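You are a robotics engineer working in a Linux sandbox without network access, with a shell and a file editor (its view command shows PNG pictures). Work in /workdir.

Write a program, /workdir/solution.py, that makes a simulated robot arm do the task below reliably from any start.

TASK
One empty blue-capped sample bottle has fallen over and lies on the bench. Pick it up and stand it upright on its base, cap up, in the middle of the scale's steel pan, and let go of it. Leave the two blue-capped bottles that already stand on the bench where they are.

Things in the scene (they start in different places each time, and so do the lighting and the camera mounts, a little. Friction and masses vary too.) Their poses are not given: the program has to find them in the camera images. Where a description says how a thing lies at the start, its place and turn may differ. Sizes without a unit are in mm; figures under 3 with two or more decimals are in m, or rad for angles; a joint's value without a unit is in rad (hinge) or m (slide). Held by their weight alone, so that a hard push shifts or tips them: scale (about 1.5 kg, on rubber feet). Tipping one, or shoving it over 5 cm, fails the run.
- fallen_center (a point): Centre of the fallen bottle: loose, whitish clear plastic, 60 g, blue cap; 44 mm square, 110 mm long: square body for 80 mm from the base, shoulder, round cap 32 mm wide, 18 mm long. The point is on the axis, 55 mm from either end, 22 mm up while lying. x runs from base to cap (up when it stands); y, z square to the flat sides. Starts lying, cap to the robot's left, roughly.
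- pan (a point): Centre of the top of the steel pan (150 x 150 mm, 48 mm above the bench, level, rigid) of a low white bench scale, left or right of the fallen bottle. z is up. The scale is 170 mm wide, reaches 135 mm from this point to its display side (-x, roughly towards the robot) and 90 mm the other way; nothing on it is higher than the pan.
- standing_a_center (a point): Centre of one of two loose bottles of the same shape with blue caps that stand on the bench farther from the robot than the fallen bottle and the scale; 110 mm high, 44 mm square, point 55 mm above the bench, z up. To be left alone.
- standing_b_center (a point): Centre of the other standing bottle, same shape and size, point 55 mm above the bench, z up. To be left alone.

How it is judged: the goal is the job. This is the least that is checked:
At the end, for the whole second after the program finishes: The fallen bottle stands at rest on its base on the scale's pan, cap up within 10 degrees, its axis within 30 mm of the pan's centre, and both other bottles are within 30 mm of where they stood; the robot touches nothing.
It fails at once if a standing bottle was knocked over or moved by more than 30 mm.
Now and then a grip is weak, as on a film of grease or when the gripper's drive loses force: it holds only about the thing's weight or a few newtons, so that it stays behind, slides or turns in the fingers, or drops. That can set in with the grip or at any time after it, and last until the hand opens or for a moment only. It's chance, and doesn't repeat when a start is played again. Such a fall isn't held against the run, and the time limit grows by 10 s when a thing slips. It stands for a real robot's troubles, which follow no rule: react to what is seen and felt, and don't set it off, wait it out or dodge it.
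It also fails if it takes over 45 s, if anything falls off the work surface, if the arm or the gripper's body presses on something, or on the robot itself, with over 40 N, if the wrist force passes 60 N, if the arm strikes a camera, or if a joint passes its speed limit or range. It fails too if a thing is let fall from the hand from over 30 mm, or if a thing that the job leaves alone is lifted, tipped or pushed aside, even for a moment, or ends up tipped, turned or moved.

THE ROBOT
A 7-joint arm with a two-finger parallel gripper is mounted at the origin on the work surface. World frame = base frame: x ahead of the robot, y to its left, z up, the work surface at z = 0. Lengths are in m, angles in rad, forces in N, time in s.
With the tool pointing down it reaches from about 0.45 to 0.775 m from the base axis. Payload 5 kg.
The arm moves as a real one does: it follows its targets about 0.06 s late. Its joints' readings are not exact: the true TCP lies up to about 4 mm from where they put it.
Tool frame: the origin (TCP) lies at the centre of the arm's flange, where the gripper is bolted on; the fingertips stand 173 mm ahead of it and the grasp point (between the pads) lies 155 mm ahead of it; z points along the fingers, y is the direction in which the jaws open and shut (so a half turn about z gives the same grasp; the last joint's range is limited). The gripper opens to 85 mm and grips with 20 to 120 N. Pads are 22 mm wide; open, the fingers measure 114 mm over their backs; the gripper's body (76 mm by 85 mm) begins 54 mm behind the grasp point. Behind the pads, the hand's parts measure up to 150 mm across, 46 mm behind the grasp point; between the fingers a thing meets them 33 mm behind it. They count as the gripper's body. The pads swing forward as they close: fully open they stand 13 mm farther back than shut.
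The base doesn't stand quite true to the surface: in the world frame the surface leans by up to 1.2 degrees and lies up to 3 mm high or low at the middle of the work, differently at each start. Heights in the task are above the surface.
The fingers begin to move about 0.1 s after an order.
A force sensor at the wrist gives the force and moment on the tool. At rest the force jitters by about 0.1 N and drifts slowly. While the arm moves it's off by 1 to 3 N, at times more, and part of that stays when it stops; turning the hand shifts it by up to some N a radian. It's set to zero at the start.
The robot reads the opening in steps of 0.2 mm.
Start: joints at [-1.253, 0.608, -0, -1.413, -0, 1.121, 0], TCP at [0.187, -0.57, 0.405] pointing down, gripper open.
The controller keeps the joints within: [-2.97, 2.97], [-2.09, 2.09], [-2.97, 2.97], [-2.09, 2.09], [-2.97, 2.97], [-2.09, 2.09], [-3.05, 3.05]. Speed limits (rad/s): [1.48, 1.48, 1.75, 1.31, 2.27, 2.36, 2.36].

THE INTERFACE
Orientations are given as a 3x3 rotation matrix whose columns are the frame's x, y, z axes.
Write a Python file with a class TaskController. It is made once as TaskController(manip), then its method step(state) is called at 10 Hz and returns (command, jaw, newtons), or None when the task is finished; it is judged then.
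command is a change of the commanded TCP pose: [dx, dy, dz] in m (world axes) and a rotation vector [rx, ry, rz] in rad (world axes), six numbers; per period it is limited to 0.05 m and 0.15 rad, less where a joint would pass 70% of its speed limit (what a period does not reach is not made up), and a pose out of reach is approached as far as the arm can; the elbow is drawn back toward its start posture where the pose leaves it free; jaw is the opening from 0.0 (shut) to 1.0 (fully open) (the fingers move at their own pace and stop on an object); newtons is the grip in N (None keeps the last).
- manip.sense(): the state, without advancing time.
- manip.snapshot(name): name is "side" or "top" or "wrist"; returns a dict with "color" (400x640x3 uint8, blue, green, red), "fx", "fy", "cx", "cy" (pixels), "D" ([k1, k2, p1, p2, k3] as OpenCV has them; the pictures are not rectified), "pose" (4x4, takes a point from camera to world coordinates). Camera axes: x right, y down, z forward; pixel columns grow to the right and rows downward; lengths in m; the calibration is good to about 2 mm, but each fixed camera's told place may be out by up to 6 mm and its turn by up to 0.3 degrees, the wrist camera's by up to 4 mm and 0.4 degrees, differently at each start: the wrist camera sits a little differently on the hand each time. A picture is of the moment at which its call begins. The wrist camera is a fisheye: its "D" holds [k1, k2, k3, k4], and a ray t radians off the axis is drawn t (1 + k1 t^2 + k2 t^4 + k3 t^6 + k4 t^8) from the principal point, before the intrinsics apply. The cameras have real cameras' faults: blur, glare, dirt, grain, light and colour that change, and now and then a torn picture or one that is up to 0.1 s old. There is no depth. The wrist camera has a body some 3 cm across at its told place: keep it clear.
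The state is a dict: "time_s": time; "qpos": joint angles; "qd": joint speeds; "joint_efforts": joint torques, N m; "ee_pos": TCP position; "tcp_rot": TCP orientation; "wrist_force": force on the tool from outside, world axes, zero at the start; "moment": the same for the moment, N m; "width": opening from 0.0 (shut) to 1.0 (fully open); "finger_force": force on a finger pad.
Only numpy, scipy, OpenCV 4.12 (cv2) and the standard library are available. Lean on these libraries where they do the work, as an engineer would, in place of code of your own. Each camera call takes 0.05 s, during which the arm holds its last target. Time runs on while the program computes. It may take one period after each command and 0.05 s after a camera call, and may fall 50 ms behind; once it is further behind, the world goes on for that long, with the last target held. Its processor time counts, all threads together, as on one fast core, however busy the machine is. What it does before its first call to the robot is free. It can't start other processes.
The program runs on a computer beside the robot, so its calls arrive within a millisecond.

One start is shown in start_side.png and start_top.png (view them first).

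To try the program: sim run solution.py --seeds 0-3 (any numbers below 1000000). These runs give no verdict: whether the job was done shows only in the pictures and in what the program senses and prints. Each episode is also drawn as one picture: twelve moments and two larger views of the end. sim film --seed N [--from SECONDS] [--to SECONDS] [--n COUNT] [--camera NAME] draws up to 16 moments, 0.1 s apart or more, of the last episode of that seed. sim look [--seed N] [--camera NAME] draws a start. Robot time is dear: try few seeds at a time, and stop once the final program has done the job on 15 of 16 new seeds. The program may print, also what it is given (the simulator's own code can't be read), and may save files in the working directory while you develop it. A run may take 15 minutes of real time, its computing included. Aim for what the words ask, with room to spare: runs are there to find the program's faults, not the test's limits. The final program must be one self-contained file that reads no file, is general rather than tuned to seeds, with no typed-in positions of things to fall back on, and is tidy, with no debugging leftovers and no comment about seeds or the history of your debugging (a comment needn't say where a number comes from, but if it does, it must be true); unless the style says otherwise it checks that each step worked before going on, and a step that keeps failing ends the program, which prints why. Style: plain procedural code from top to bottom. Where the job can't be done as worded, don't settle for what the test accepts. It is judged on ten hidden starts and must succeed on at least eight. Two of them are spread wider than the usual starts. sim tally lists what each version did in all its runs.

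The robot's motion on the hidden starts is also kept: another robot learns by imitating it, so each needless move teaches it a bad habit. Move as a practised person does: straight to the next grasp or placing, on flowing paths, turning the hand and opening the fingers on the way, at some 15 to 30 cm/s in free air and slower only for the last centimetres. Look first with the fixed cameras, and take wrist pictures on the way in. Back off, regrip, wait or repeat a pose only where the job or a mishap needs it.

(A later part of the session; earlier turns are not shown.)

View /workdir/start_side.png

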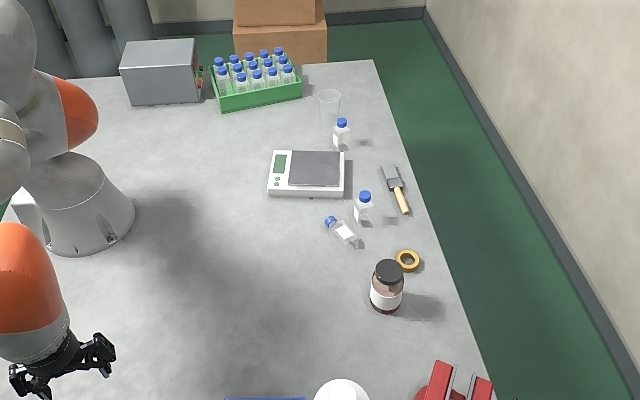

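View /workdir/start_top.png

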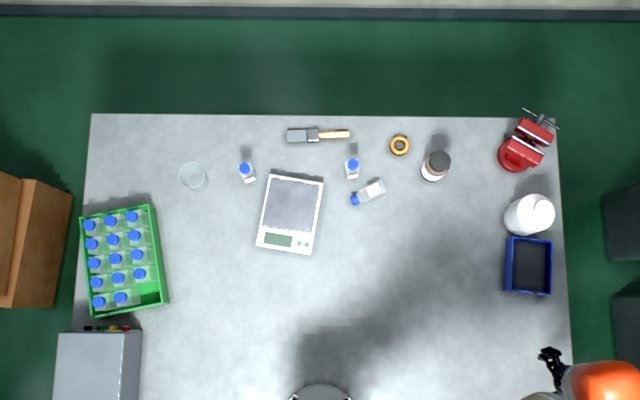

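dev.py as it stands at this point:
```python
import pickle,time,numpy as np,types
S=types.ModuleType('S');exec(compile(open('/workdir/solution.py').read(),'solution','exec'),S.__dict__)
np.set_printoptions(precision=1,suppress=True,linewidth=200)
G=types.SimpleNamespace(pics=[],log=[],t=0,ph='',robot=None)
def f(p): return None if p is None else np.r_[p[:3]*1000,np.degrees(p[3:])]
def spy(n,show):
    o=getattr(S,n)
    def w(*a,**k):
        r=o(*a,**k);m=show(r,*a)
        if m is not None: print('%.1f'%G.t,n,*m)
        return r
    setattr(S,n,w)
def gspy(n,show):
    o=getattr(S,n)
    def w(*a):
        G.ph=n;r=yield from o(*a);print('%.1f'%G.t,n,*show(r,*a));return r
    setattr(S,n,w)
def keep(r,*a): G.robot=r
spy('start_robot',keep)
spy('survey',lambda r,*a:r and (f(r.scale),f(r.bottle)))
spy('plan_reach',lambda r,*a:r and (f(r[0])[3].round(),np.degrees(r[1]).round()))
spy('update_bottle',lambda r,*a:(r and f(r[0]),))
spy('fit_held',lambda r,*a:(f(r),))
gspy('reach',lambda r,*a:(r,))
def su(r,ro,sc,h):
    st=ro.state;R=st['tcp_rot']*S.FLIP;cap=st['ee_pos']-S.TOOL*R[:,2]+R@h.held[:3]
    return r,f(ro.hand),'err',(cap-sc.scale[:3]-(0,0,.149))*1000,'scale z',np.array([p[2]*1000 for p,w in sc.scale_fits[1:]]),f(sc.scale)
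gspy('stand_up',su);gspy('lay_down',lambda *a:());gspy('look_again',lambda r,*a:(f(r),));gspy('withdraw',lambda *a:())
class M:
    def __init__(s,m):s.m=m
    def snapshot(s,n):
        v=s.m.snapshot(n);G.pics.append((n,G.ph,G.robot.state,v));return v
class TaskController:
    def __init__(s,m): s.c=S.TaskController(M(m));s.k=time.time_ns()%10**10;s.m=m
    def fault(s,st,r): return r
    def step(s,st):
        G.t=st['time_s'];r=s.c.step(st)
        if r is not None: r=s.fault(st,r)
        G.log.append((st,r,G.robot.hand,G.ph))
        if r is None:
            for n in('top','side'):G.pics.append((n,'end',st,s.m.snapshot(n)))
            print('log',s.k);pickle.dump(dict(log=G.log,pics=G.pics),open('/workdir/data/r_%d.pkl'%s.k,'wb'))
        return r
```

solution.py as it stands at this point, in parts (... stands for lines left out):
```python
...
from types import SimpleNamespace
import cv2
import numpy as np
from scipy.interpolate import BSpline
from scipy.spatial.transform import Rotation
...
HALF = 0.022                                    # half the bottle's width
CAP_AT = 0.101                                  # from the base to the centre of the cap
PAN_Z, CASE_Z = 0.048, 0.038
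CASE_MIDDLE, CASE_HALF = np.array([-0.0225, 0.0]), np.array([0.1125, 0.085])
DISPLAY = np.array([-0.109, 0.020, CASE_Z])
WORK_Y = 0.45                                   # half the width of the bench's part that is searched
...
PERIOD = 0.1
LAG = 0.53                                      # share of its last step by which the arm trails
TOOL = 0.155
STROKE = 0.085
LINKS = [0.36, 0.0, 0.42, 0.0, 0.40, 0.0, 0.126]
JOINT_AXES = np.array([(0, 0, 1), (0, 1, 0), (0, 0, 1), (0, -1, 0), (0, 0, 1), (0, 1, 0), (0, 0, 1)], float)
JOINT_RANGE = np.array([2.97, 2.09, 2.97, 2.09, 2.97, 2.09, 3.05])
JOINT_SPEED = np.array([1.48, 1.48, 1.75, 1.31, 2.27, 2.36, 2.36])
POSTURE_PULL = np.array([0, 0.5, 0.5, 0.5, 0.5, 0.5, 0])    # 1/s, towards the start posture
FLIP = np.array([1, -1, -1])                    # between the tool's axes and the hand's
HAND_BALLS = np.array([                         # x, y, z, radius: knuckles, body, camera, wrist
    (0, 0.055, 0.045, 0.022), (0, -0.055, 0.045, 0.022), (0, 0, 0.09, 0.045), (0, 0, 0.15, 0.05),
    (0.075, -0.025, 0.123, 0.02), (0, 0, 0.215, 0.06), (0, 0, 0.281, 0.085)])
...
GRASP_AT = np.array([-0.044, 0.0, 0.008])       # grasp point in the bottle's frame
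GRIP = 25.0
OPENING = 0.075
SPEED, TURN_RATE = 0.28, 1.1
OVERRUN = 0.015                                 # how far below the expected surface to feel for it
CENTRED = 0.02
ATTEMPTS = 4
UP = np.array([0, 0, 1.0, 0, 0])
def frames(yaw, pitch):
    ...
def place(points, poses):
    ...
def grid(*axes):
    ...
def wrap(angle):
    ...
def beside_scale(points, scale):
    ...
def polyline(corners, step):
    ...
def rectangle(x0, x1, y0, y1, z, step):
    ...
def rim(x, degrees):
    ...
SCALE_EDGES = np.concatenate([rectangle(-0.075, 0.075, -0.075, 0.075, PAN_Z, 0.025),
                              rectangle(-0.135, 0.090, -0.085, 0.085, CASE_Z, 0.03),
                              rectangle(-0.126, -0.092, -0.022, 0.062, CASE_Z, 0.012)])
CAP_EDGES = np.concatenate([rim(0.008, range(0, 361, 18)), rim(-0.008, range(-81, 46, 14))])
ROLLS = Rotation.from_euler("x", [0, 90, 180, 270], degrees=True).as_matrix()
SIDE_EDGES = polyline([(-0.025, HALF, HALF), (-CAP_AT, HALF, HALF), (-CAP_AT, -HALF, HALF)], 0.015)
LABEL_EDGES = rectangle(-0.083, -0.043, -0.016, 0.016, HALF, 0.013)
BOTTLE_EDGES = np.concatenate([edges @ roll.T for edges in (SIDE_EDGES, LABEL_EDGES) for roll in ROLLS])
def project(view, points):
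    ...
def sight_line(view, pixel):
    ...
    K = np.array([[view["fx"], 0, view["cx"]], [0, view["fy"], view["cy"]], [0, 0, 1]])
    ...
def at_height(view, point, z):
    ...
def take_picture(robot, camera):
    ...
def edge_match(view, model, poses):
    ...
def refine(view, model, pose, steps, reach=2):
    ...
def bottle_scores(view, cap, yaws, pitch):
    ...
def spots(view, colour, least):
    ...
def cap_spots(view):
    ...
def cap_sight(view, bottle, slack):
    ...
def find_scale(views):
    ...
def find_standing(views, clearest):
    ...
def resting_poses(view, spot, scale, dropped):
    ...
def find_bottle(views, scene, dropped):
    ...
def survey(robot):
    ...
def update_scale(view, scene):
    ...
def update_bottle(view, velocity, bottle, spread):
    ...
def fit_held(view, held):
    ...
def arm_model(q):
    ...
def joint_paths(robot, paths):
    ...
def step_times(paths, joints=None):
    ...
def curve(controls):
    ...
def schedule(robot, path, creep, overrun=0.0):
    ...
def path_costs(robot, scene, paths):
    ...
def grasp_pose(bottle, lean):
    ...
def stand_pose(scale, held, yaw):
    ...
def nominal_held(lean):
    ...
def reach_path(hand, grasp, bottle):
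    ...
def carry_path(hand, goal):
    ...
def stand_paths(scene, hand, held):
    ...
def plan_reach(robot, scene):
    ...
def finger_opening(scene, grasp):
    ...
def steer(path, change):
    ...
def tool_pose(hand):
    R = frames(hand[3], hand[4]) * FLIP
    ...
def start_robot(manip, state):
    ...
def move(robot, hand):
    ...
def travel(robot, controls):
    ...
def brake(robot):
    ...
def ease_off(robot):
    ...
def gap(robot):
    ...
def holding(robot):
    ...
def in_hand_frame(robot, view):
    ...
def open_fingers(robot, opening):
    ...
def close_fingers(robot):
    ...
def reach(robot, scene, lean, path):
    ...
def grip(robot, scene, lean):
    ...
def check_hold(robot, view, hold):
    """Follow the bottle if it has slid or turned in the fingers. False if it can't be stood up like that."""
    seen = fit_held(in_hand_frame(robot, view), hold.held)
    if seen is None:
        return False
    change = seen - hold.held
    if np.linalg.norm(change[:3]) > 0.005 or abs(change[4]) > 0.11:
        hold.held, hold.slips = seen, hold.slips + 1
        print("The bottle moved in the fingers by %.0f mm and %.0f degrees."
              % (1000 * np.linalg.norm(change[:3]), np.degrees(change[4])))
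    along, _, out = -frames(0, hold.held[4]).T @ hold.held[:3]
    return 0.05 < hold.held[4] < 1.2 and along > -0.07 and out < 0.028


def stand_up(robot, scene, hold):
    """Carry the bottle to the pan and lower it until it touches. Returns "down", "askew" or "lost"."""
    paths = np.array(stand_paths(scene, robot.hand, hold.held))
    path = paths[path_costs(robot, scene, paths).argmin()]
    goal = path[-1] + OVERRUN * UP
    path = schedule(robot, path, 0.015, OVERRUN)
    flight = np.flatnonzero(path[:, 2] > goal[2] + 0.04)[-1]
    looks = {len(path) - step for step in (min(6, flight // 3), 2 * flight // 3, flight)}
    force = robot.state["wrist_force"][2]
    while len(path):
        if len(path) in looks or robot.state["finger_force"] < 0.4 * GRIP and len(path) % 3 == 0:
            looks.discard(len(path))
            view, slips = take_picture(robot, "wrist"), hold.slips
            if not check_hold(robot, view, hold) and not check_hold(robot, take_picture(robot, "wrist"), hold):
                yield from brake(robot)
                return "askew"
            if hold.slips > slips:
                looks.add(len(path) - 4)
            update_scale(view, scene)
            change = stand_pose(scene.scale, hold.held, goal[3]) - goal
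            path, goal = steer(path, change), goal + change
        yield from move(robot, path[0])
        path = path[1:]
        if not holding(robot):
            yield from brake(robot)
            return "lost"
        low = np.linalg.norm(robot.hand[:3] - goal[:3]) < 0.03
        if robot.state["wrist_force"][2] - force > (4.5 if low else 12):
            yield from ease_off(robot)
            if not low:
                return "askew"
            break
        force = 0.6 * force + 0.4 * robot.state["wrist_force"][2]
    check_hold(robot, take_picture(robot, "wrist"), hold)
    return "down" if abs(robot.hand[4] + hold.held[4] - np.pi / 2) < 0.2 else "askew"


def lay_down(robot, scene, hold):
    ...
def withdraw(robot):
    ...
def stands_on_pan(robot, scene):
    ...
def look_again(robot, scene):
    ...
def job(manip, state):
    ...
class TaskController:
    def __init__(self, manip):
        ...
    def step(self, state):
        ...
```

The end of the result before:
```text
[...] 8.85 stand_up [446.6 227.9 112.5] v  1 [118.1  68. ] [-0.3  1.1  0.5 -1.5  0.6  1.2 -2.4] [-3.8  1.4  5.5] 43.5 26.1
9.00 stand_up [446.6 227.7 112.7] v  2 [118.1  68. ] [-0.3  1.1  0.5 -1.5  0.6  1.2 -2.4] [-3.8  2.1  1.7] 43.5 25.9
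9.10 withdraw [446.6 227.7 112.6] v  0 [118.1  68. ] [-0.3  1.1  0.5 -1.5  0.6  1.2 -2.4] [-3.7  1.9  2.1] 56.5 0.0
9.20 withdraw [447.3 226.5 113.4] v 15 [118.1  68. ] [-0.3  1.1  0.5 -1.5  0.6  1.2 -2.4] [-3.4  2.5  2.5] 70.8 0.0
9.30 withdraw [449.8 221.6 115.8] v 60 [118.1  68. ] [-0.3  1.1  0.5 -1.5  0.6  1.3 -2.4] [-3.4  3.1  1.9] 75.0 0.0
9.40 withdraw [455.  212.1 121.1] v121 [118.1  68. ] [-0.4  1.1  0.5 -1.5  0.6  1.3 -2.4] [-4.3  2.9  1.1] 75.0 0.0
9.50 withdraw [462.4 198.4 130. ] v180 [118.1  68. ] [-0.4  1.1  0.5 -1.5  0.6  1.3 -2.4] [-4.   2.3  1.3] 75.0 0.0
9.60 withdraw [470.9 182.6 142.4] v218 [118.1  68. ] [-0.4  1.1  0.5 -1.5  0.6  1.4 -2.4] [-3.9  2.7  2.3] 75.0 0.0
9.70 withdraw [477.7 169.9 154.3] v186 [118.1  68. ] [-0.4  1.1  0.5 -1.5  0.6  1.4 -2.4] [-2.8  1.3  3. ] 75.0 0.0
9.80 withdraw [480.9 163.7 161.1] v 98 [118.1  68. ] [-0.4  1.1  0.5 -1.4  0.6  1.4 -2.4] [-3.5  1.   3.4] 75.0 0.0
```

```bash
cd /workdir; python3 - <<'E'
s=open('solution.py').read()
def rep(a,b):
    global s
    assert s.count(a)==1,a
    s=s.replace(a,b)
rep('''        low = np.linalg.norm(robot.hand[:3] - goal[:3]) < 0.03
        if robot.state["wrist_force"][2] - force > (4.5 if low else 12):
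            yield from ease_off(robot)
            if not low:''','''        left = np.linalg.norm(robot.hand[:3] - goal[:3])
        if robot.state["wrist_force"][2] - force > (4.5 if left < OVERRUN else 11):
            yield from ease_off(robot)
            if left > 0.03:''')
open('solution.py','w').write(s)
E
sim run dev.py --seeds 4-11 | grep -v drawn
```

```text
seed 4: ran (10.85 s)
  peaks (forces smoothed over 0.04 s; joint_speed as a share of its limit): {'wrist_N': 13.6, 'joint_speed': 0.6}
  printed:
    0.0 survey [ 622.7 -263.7   -0.    -9.6    0. ] [617.5 161.   22.   64.    0. ]
    0.0 plan_reach 64.0 30.0
    2.6 update_bottle [615.8 162.3  22.2  64.    0. ]
    3.2 update_bottle [615.8 161.   22.6  61.    0. ]
    3.7 update_bottle [615.8 158.2  23.7  61.    0. ]
    4.2 reach None
    4.7 fit_held [43.6  1.7 12.6  0.  28.7]
    5.3 fit_held [43.4  1.4 13.   0.  30. ]
    6.3 fit_held [43.6  1.1 13.7  0.  29.5]
    7.3 fit_held [43.6  0.9 13.8  0.  31.5]
    8.4 fit_held [44.   0.7 14.1  0.  31. ]
    8.4 stand_up down [ 615.9 -267.8  111.1   22.3   60. ] err [0.2 0.1 8.3] scale z [-2.2] [ 625.4 -262.2   -2.2   -8.2    0. ]
    9.4 withdraw
    Done: the bottle stands on the pan.
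    log 2831502162
seed 5: ran (10.34 s, 0.09 s of it while the program computed)
  peaks (forces smoothed over 0.04 s; joint_speed as a share of its limit): {'wrist_N': 14.73, 'joint_speed': 0.5}
  printed:
    0.0 survey [546.3 288.    0.  -13.1   0. ] [ 528.8 -166.7   22.    60.     0. ]
    0.0 plan_reach 60.0 30.0
    1.8 update_bottle [ 532.9 -165.5   22.2   60.     0. ]
    2.5 update_bottle [ 531.8 -164.    20.9   58.     0. ]
    3.0 update_bottle [ 532.6 -161.7   19.5   60.     0. ]
    3.5 reach None
    3.9 fit_held [42.9 -2.   9.8  0.  27.4]
    4.6 fit_held [42.7 -2.  10.3  0.  33.3]
    5.4 fit_held [42.9 -2.  10.6  0.  31.8]
    6.3 fit_held [42.9 -1.8  8.3  0.  33.3]
    7.9 fit_held [43.5 -2.  10.9  0.  31.8]
    7.9 stand_up down [548.1 276.4 115.8 101.7  60. ] err [0.  0.2 0.8] scale z [6.6 8. ] [547.5 289.5   8.  -13.8   0. ]
    8.9 withdraw
    Done: the bottle stands on the pan.
    log 2460397176
seed 6: ran (10.75 s)
  peaks (forces smoothed over 0.04 s; joint_speed as a share of its limit): {'wrist_N': 24.13, 'joint_speed': 0.59}
  printed:
    0.0 survey [547.6 -68.2  -0.   -5.1   0. ] [539.  226.5  22.  104.    0. ]
    0.0 plan_reach 104.0 30.0
    2.8 update_bottle [530.5 230.5  22.8 106.    0. ]
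    3.5 update_bottle [533.1 229.1  25.7 105.    0. ]
    3.9 update_bottle [533.2 225.9  27.4 104.    0. ]
    4.5 reach None
    4.8 fit_held [40.5 -1.7 15.9  0.  28.7]
    5.5 fit_held [40.  -1.5 15.6  0.  28.3]
    6.2 fit_held [39.9 -1.7 15.4  0.  31.8]
    7.0 fit_held [40.5 -1.9 17.1  0.  30.5]
    8.3 fit_held [39.9 -1.9 15.4  0.  29.5]
    8.3 stand_up down [542.9 -74.8 114.9 102.8  60. ] err [0.2 0.1 6. ] scale z [3.2 2.4] [543.1 -68.2   3.2  -4.4   0. ]
    9.3 withdraw
    Done: the bottle stands on the pan.
    log 2736037948
seed 7: ran (10.05 s)
  peaks (forces smoothed over 0.04 s; joint_speed as a share of its limit): {'wrist_N': 28.84, 'joint_speed': 0.51}
  printed:
    0.0 survey [450.1 300.8   0.    9.3   0. ] [ 600.7 -173.5   22.    60.     0. ]
    0.0 plan_reach 60.0 30.0
    1.8 update_bottle [ 599.1 -168.4   22.5   60.     0. ]
    2.5 update_bottle [ 599.1 -169.    23.    57.     0. ]
    2.9 update_bottle [ 599.3 -169.3   23.3   60.     0. ]
    3.5 reach None
    3.9 fit_held [43.4  1.  12.6  0.  27.2]
    4.5 fit_held [42.6  1.  11.8  0.  33.8]
    5.5 fit_held [42.9  0.5 13.1  0.  32.8]
    6.3 fit_held [43.6  0.  14.4  0.  33.3]
    7.7 fit_held [43.6  0.2 13.6  0.  32.3]
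    7.7 stand_up down [449.8 294.6 113.3 109.5  60. ] err [-0.1  0.2  5.8] scale z [ 1.8 -0.8  6.6  2.6] [445.3 304.4   2.6   9.9   0. ]
    8.6 withdraw
    Done: the bottle stands on the pan.
    log 2677197716
seed 8: ran (10.65 s)
  peaks (forces smoothed over 0.04 s; joint_speed as a share of its limit): {'wrist_N': 14.89, 'joint_speed': 0.6}
  printed:
    0.0 survey [ 576.1 -146.1    0.    -4.2    0. ] [488.5 176.1  22.   96.    0. ]
    0.0 plan_reach 96.0 30.0
    2.5 update_bottle [484.2 183.   22.9  97.    0. ]
    3.1 update_bottle [486.3 183.1  24.6  95.    0. ]
    3.6 update_bottle [487.3 181.8  26.3  94.    0. ]
    4.2 reach None
    4.5 fit_held [43.1  1.7 12.6  0.  28.2]
    5.2 fit_held [43.3  1.2 13.3  0.  33.8]
    6.0 fit_held [43.6  1.  13.6  0.  28.5]
    6.8 fit_held [43.4  1.2 13.3  0.  30.6]
    8.2 fit_held [43.4  1.2 13.3  0.  30.6]
    8.2 stand_up down [ 575.3 -144.9  109.5   76.9   60. ] err [0.1 0.1 4.2] scale z [ 0.  -4.8] [ 576.1 -134.1    0.    -3.3    0. ]
    9.2 withdraw
    Done: the bottle stands on the pan.
    log 5163568157
seed 9: ran (10.86 s, 0.11 s of it while the program computed)
  peaks (forces smoothed over 0.04 s; joint_speed as a share of its limit): {'wrist_N': 16.36, 'joint_speed': 0.57}
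  printed:
    0.0 survey [505.3  97.8   0.   11.2   0. ] [ 441.1 -178.6   22.   116.     0. ]
    0.0 plan_reach 116.0 14.0
    2.3 update_bottle [ 445.6 -178.2   22.   119.     0. ]
    3.4 update_bottle [ 446.2 -179.7   23.7  118.     0. ]
    3.8 update_bottle [ 445.5 -181.3   24.7  118.     0. ]
    4.4 reach None
    4.8 fit_held [43.2 -1.7  3.4  0.  17.8]
    5.4 fit_held [43.4 -2.4  3.7  0.  17.8]
    6.1 fit_held [43.4 -2.4  4.4  0.  15.3]
    6.7 fit_held [44.4 -2.9  5.9  0.  14.8]
    8.5 fit_held [44.4 -2.9  5.9  0.  14.5]
    8.5 stand_up down [507.8  92.6 109.6 101.8  76. ] err [ 0.   0.1 -0.2] scale z [-1.4  1.6  3.6] [508.   99.9   3.6  11.2   0. ]
    9.4 withdraw
    Done: the bottle stands on the pan.
    log 8036651293
seed 10: ran (11.22 s, 0.07 s of it while the program computed)
  peaks (forces smoothed over 0.04 s; joint_speed as a share of its limit): {'wrist_N': 13.05, 'joint_speed': 0.62}
  printed:
    0.0 survey [ 488.4 -235.7   -0.     9.7    0. ] [582.6 106.1  22.   40.    0. ]
    0.0 plan_reach 40.0 30.0
    2.5 update_bottle [578.3 107.8  22.4  43.    0. ]
    3.1 update_bottle [577.4 105.2  22.8  39.    0. ]
    3.6 update_bottle [576.5  99.6  24.5  42.    0. ]
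    4.1 reach None
    4.5 fit_held [43.8  1.7 16.6  0.  27.2]
    5.2 fit_held [43.2  2.7 15.7  0.  28.3]
    6.2 fit_held [43.2  2.5 16.   0.  30.6]
    7.2 fit_held [43.2  2.7 16.   0.  30.6]
    8.8 fit_held [43.2  2.5 16.   0.  30.6]
    8.8 stand_up down [ 488.7 -242.4  106.4   49.4   60. ] err [0.1 0.1 0.8] scale z [ 2.6 -4. ] [ 492.3 -235.7    2.6   10.6    0. ]
    9.8 withdraw
    Done: the bottle stands on the pan.
    log 1098408845
seed 11: ran (11.15 s)
  peaks (forces smoothed over 0.04 s; joint_speed as a share of its limit): {'wrist_N': 28.13, 'joint_speed': 0.61}
  printed:
    0.0 survey [ 404.7 -208.2   -0.   -10.6    0. ] [520.7 137.3  22.   56.    0. ]
    0.0 plan_reach 56.0 30.0
    2.4 update_bottle [520.7 134.9  21.7  56.    0. ]
    3.0 update_bottle [520.3 134.5  21.7  59.    0. ]
    3.5 update_bottle [520.4 133.6  22.   58.    0. ]
    4.0 reach None
    4.5 fit_held [43.8 -1.7 12.6  0.  26.2]
    5.1 fit_held [44.6 -2.2 12.3  0.  27.7]
    6.2 fit_held [45.  -2.4 12.9  0.  27.7]
    7.1 fit_held [44.8 -2.2 12.6  0.  30.6]
    8.8 fit_held [44.8 -1.7 12.2  0.  30.6]
    8.8 stand_up down [ 395.6 -218.9  100.9   82.4   60. ] err [-0.1  0.2  1.2] scale z [-4.8 -1.6] [ 398.7 -208.2   -4.8  -10.3    0. ]
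    9.7 withdraw
    Done: the bottle stands on the pan.
    log 1457163161
8 run
```

```bash
cd /workdir; python3 - <<'E'
s=open('solution.py').read()
def rep(a,b):
    global s
    assert s.count(a)==1,a
    s=s.replace(a,b)
rep("path = schedule(robot, path, 0.015, OVERRUN)","path = schedule(robot, path, 0.015, OVERRUN + 0.003)")
rep("abs(change[4]) > 0.11","abs(change[4]) > 0.13")
open('solution.py','w').write(s)
E
cat > mkf.py <<'E'
import sys
s=open('dev.py').read()
s=s.replace("    def fault(s,st,r): return r\n",'''    n=0;F=None
    def fault(s,st,r):
        if s.F is None:
            import os
            for i,F in enumerate(%s):
                try: os.close(os.open('/workdir/data/lock%%d'%%i,os.O_CREAT|os.O_EXCL));break
                except FileExistsError: pass
            s.F=F;print('FAULT',F)
        if G.ph=='stand_up' or s.n: s.n+=1
        if s.n==1: s.w=st['width']*85
        a,n,w=s.F
        if r[1]>0 and s.n>1: s.n=9999
        if a<=s.n<a+n: return r[0],(s.w+w)/85,r[2]
        return r
'''%sys.argv[1])
open('devf.py','w').write(s)
E
rm -f data/lock*; python3 mkf.py "[(1,99,3),(12,99,3),(8,99,.25),(19,99,3)]"; sim run devf.py --seeds 20-23
```

```text
seed 20: ran (20.0 s)
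  peaks (forces smoothed over 0.04 s; joint_speed as a share of its limit): {'wrist_N': 11.67, 'joint_speed': 0.63}
  printed:
    0.0 survey [595.7  89.4   0.   13.3   0. ] [ 555.4 -134.7   22.   108.     0. ]
    0.0 plan_reach 108.0 30.0
    FAULT (12, 99, 3)
    2.3 update_bottle [ 552.8 -124.4   22.9  107.     0. ]
    3.1 update_bottle [ 554.3 -124.9   24.7  106.     0. ]
    3.6 update_bottle [ 553.8 -125.6   25.   105.     0. ]
    4.2 reach None
    4.5 fit_held [41.7  0.2 12.6  0.  31. ]
    5.2 fit_held [41.9 -0.2 13.6  0.  30. ]
    5.8 fit_held [41.9  0.  13.6  0.  26.7]
    6.0 fit_held [ 23.7  -3.  -35.2   0.   74.1]
    The bottle moved in the fingers by 51 mm and 44 degrees.
    6.0 fit_held [ 24.7 -18.5 -85.6   0.   70.6]
    The bottle moved in the fingers by 53 mm and -3 degrees.
    6.3 stand_up askew [585.1 -11.2 185.3 101.1  29.5] err [ -4.9 -51.1 -30. ] scale z [5.8 2.8] [595.7 102.6   2.8  13.5   0. ]
    9.7 lay_down
    Looking again: the bottle sat too badly in the fingers to stand it up.
    11.0 look_again [755.5  15.2  22.   48.    0. ]
    11.0 plan_reach 48.0 6.0
    11.7 update_bottle [754.9  18.2  22.2  46.    0. ]
    12.3 update_bottle [753.   17.7  23.2  47.    0. ]
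    12.8 update_bottle [751.8  16.   23.6  49.    0. ]
    13.3 reach None
    13.7 fit_held [45.8 -1.  -1.2  0.   4.3]
    14.3 fit_held [45.8 -1.5 -1.2  0.   7. ]
    15.1 fit_held [45.8 -1.  -0.2  0.   5.5]
    15.8 fit_held [44.8 -0.2 -3.4  0.   7.5]
    17.6 fit_held [45.8 -0.7 -1.9  0.   8.8]
    17.6 stand_up down [594.2  96.7 106.6  84.8  84. ] err [-0.1  0.1  2.5] scale z [ 5.8  2.8 -2.6  0.6 -0.4] [595.7 102.6   0.6  13.2   0. ]
    18.6 withdraw
    Done: the bottle stands on the pan.
    log 2147193319
seed 21: ran (18.7 s)
  peaks (forces smoothed over 0.04 s; joint_speed as a share of its limit): {'wrist_N': 17.71, 'joint_speed': 0.61}
  printed:
    0.0 survey [487.9 -93.1  -0.  -11.5   0. ] [636.8 199.9  22.   44.    0. ]
    0.0 plan_reach 44.0 30.0
    FAULT (1, 99, 3)
    2.8 update_bottle [633.6 200.9  22.3  44.    0. ]
    3.5 update_bottle [632.  200.6  22.1  46.    0. ]
    3.9 update_bottle [631.9 199.7  22.4  44.    0. ]
    4.5 reach None
    4.8 fit_held [42.1  0.5 14.1  0.  33.8]
    5.1 fit_held [46.6 -0.4  9.4  0.  69.4]
    The bottle moved in the fingers by 7 mm and 39 degrees.
    5.1 fit_held [46.4 -0.2  9.1  0.  71.7]
    5.3 stand_up askew [600.  168.5  50.3  44.2 -29.6] err [ 142.1  291.6 -122.9] scale z [6.6 4.8] [490.6 -91.9   6.6  -9.6   0. ]
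    7.4 lay_down
    Looking again: the bottle sat too badly in the fingers to stand it up.
    9.0 look_again [631.2 198.8  22.   44.    0. ]
    9.0 plan_reach 44.0 22.0
    9.0 update_bottle [631.4 200.2  22.   46.    0. ]
    10.1 update_bottle [631.1 200.2  22.4  45.    0. ]
    10.6 update_bottle [631.1 200.1  22.7  45.    0. ]
    11.1 reach None
    11.5 fit_held [44.6  0.   9.6  0.  18.2]
    12.2 fit_held [43.8 -0.5  8.5  0.  24.9]
    13.2 fit_held [44.6 -1.  10.8  0.  23. ]
    14.2 fit_held [44.4 -0.8 10.8  0.  21.5]
    16.3 fit_held [51.4 -0.9 13.5  0.  22.9]
    The bottle moved in the fingers by 8 mm and 1 degrees.
    16.3 stand_up down [491.8 -99.6 107.4  99.4  68. ] err [ 1.  -0.8  4.5] scale z [6.6 4.8] [490.6 -91.9   6.6  -9.6   0. ]
    17.2 withdraw
    Done: the bottle stands on the pan.
    log 2086145115
seed 22: ran (24.15 s)
  peaks (forces smoothed over 0.04 s; joint_speed as a share of its limit): {'wrist_N': 20.74, 'joint_speed': 0.59}
  printed:
    0.0 survey [551.4 188.9  -0.    9.1   0. ] [569.7  -3.6  22.  120.    0. ]
    0.0 plan_reach 120.0 30.0
    FAULT (19, 99, 3)
    2.6 update_bottle [567.9  -0.1  22.3 122.    0. ]
    3.4 update_bottle [570.5   0.5  24.9 119.    0. ]
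    3.8 update_bottle [570.3  -0.2  25.2 120.    0. ]
    4.3 reach None
    4.8 fit_held [43.1 -1.2 12.6  0.  27.2]
    5.4 fit_held [42.6 -1.2 11.5  0.  27.7]
    6.0 fit_held [41.9 -1.2 10.4  0.  32.9]
    6.8 fit_held [42.1 -1.2 10.8  0.  31. ]
    7.2 fit_held None
    7.2 fit_held None
    7.2 stand_up askew [552.7 182.9 131.7 108.9  60. ] err [ 0.1 -1.1 31.3] scale z [-2.2 -2.2] [550.2 194.3  -2.2  10.1   0. ]
    11.2 lay_down
    Looking again: the bottle sat too badly in the fingers to stand it up.
    12.8 look_again [522.7 386.7  22.  284.    0. ]
    12.8 plan_reach -76.0 30.0
    15.1 update_bottle [523.9 388.5  22.1 -77.    0. ]
    16.2 update_bottle [522.4 389.5  21.1 -77.    0. ]
    16.7 update_bottle [521.7 390.3  20.2 -77.    0. ]
    17.2 reach None
    17.6 fit_held [43.6 -1.  13.6  0.  27.7]
    18.3 fit_held [44.  -1.7 16.   0.  28.3]
    19.1 fit_held [43.6 -1.5 15.4  0.  31.7]
    19.8 fit_held [43.6 -1.2 15.4  0.  30. ]
    21.8 fit_held [43.8 -1.  15.4  0.  29. ]
    21.8 stand_up down [543.9 201.  101.8 -35.5  60. ] err [ 0.3 -0.2 -0.4] scale z [-2.2 -2.2  2.8 -4.  -1.2 -3.2] [551.4 194.3  -2.2  10.1   0. ]
    22.7 withdraw
    Done: the bottle stands on the pan.
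    log 2395705267
seed 23: ran (11.15 s)
  peaks (forces smoothed over 0.04 s; joint_speed as a share of its limit): {'wrist_N': 8.97, 'joint_speed': 0.6}
  printed:
    0.0 survey [ 620.9 -158.8   -0.    -8.1    0. ] [536.4 151.7  22.   56.    0. ]
    0.0 plan_reach 56.0 30.0
    FAULT (8, 99, 0.25)
    2.5 update_bottle [537.  156.2  22.6  56.    0. ]
    3.1 update_bottle [535.9 155.9  22.3  55.    0. ]
    3.6 update_bottle [535.8 154.3  22.9  54.    0. ]
    4.2 reach None
    4.5 fit_held [41.9  1.  16.9  0.  27.1]
    5.2 fit_held [42.1  0.5 17.8  0.  26.7]
    6.0 fit_held [41.9  0.5 18.   0.  32.3]
    6.9 fit_held [42.1  0.5 17.8  0.  30.8]
    8.8 fit_held [42.9 -0.2 19.3  0.  29.5]
    8.8 stand_up down [ 622.1 -155.6  113.    61.2   60. ] err [0.  0.  0.4] scale z [ 6.2  7.6 11. ] [ 624.2 -149.5    7.6   -7.8    0. ]
    9.7 withdraw
    Done: the bottle stands on the pan.
    log 2176861505
seed 20 drawn, picture: /workdir/pics/film_32_20.png
seed 21 drawn, picture: /workdir/pics/film_32_21.png
seed 22 drawn, picture: /workdir/pics/film_32_22.png
seed 23 drawn, picture: /workdir/pics/film_32_23.png
4 run
```

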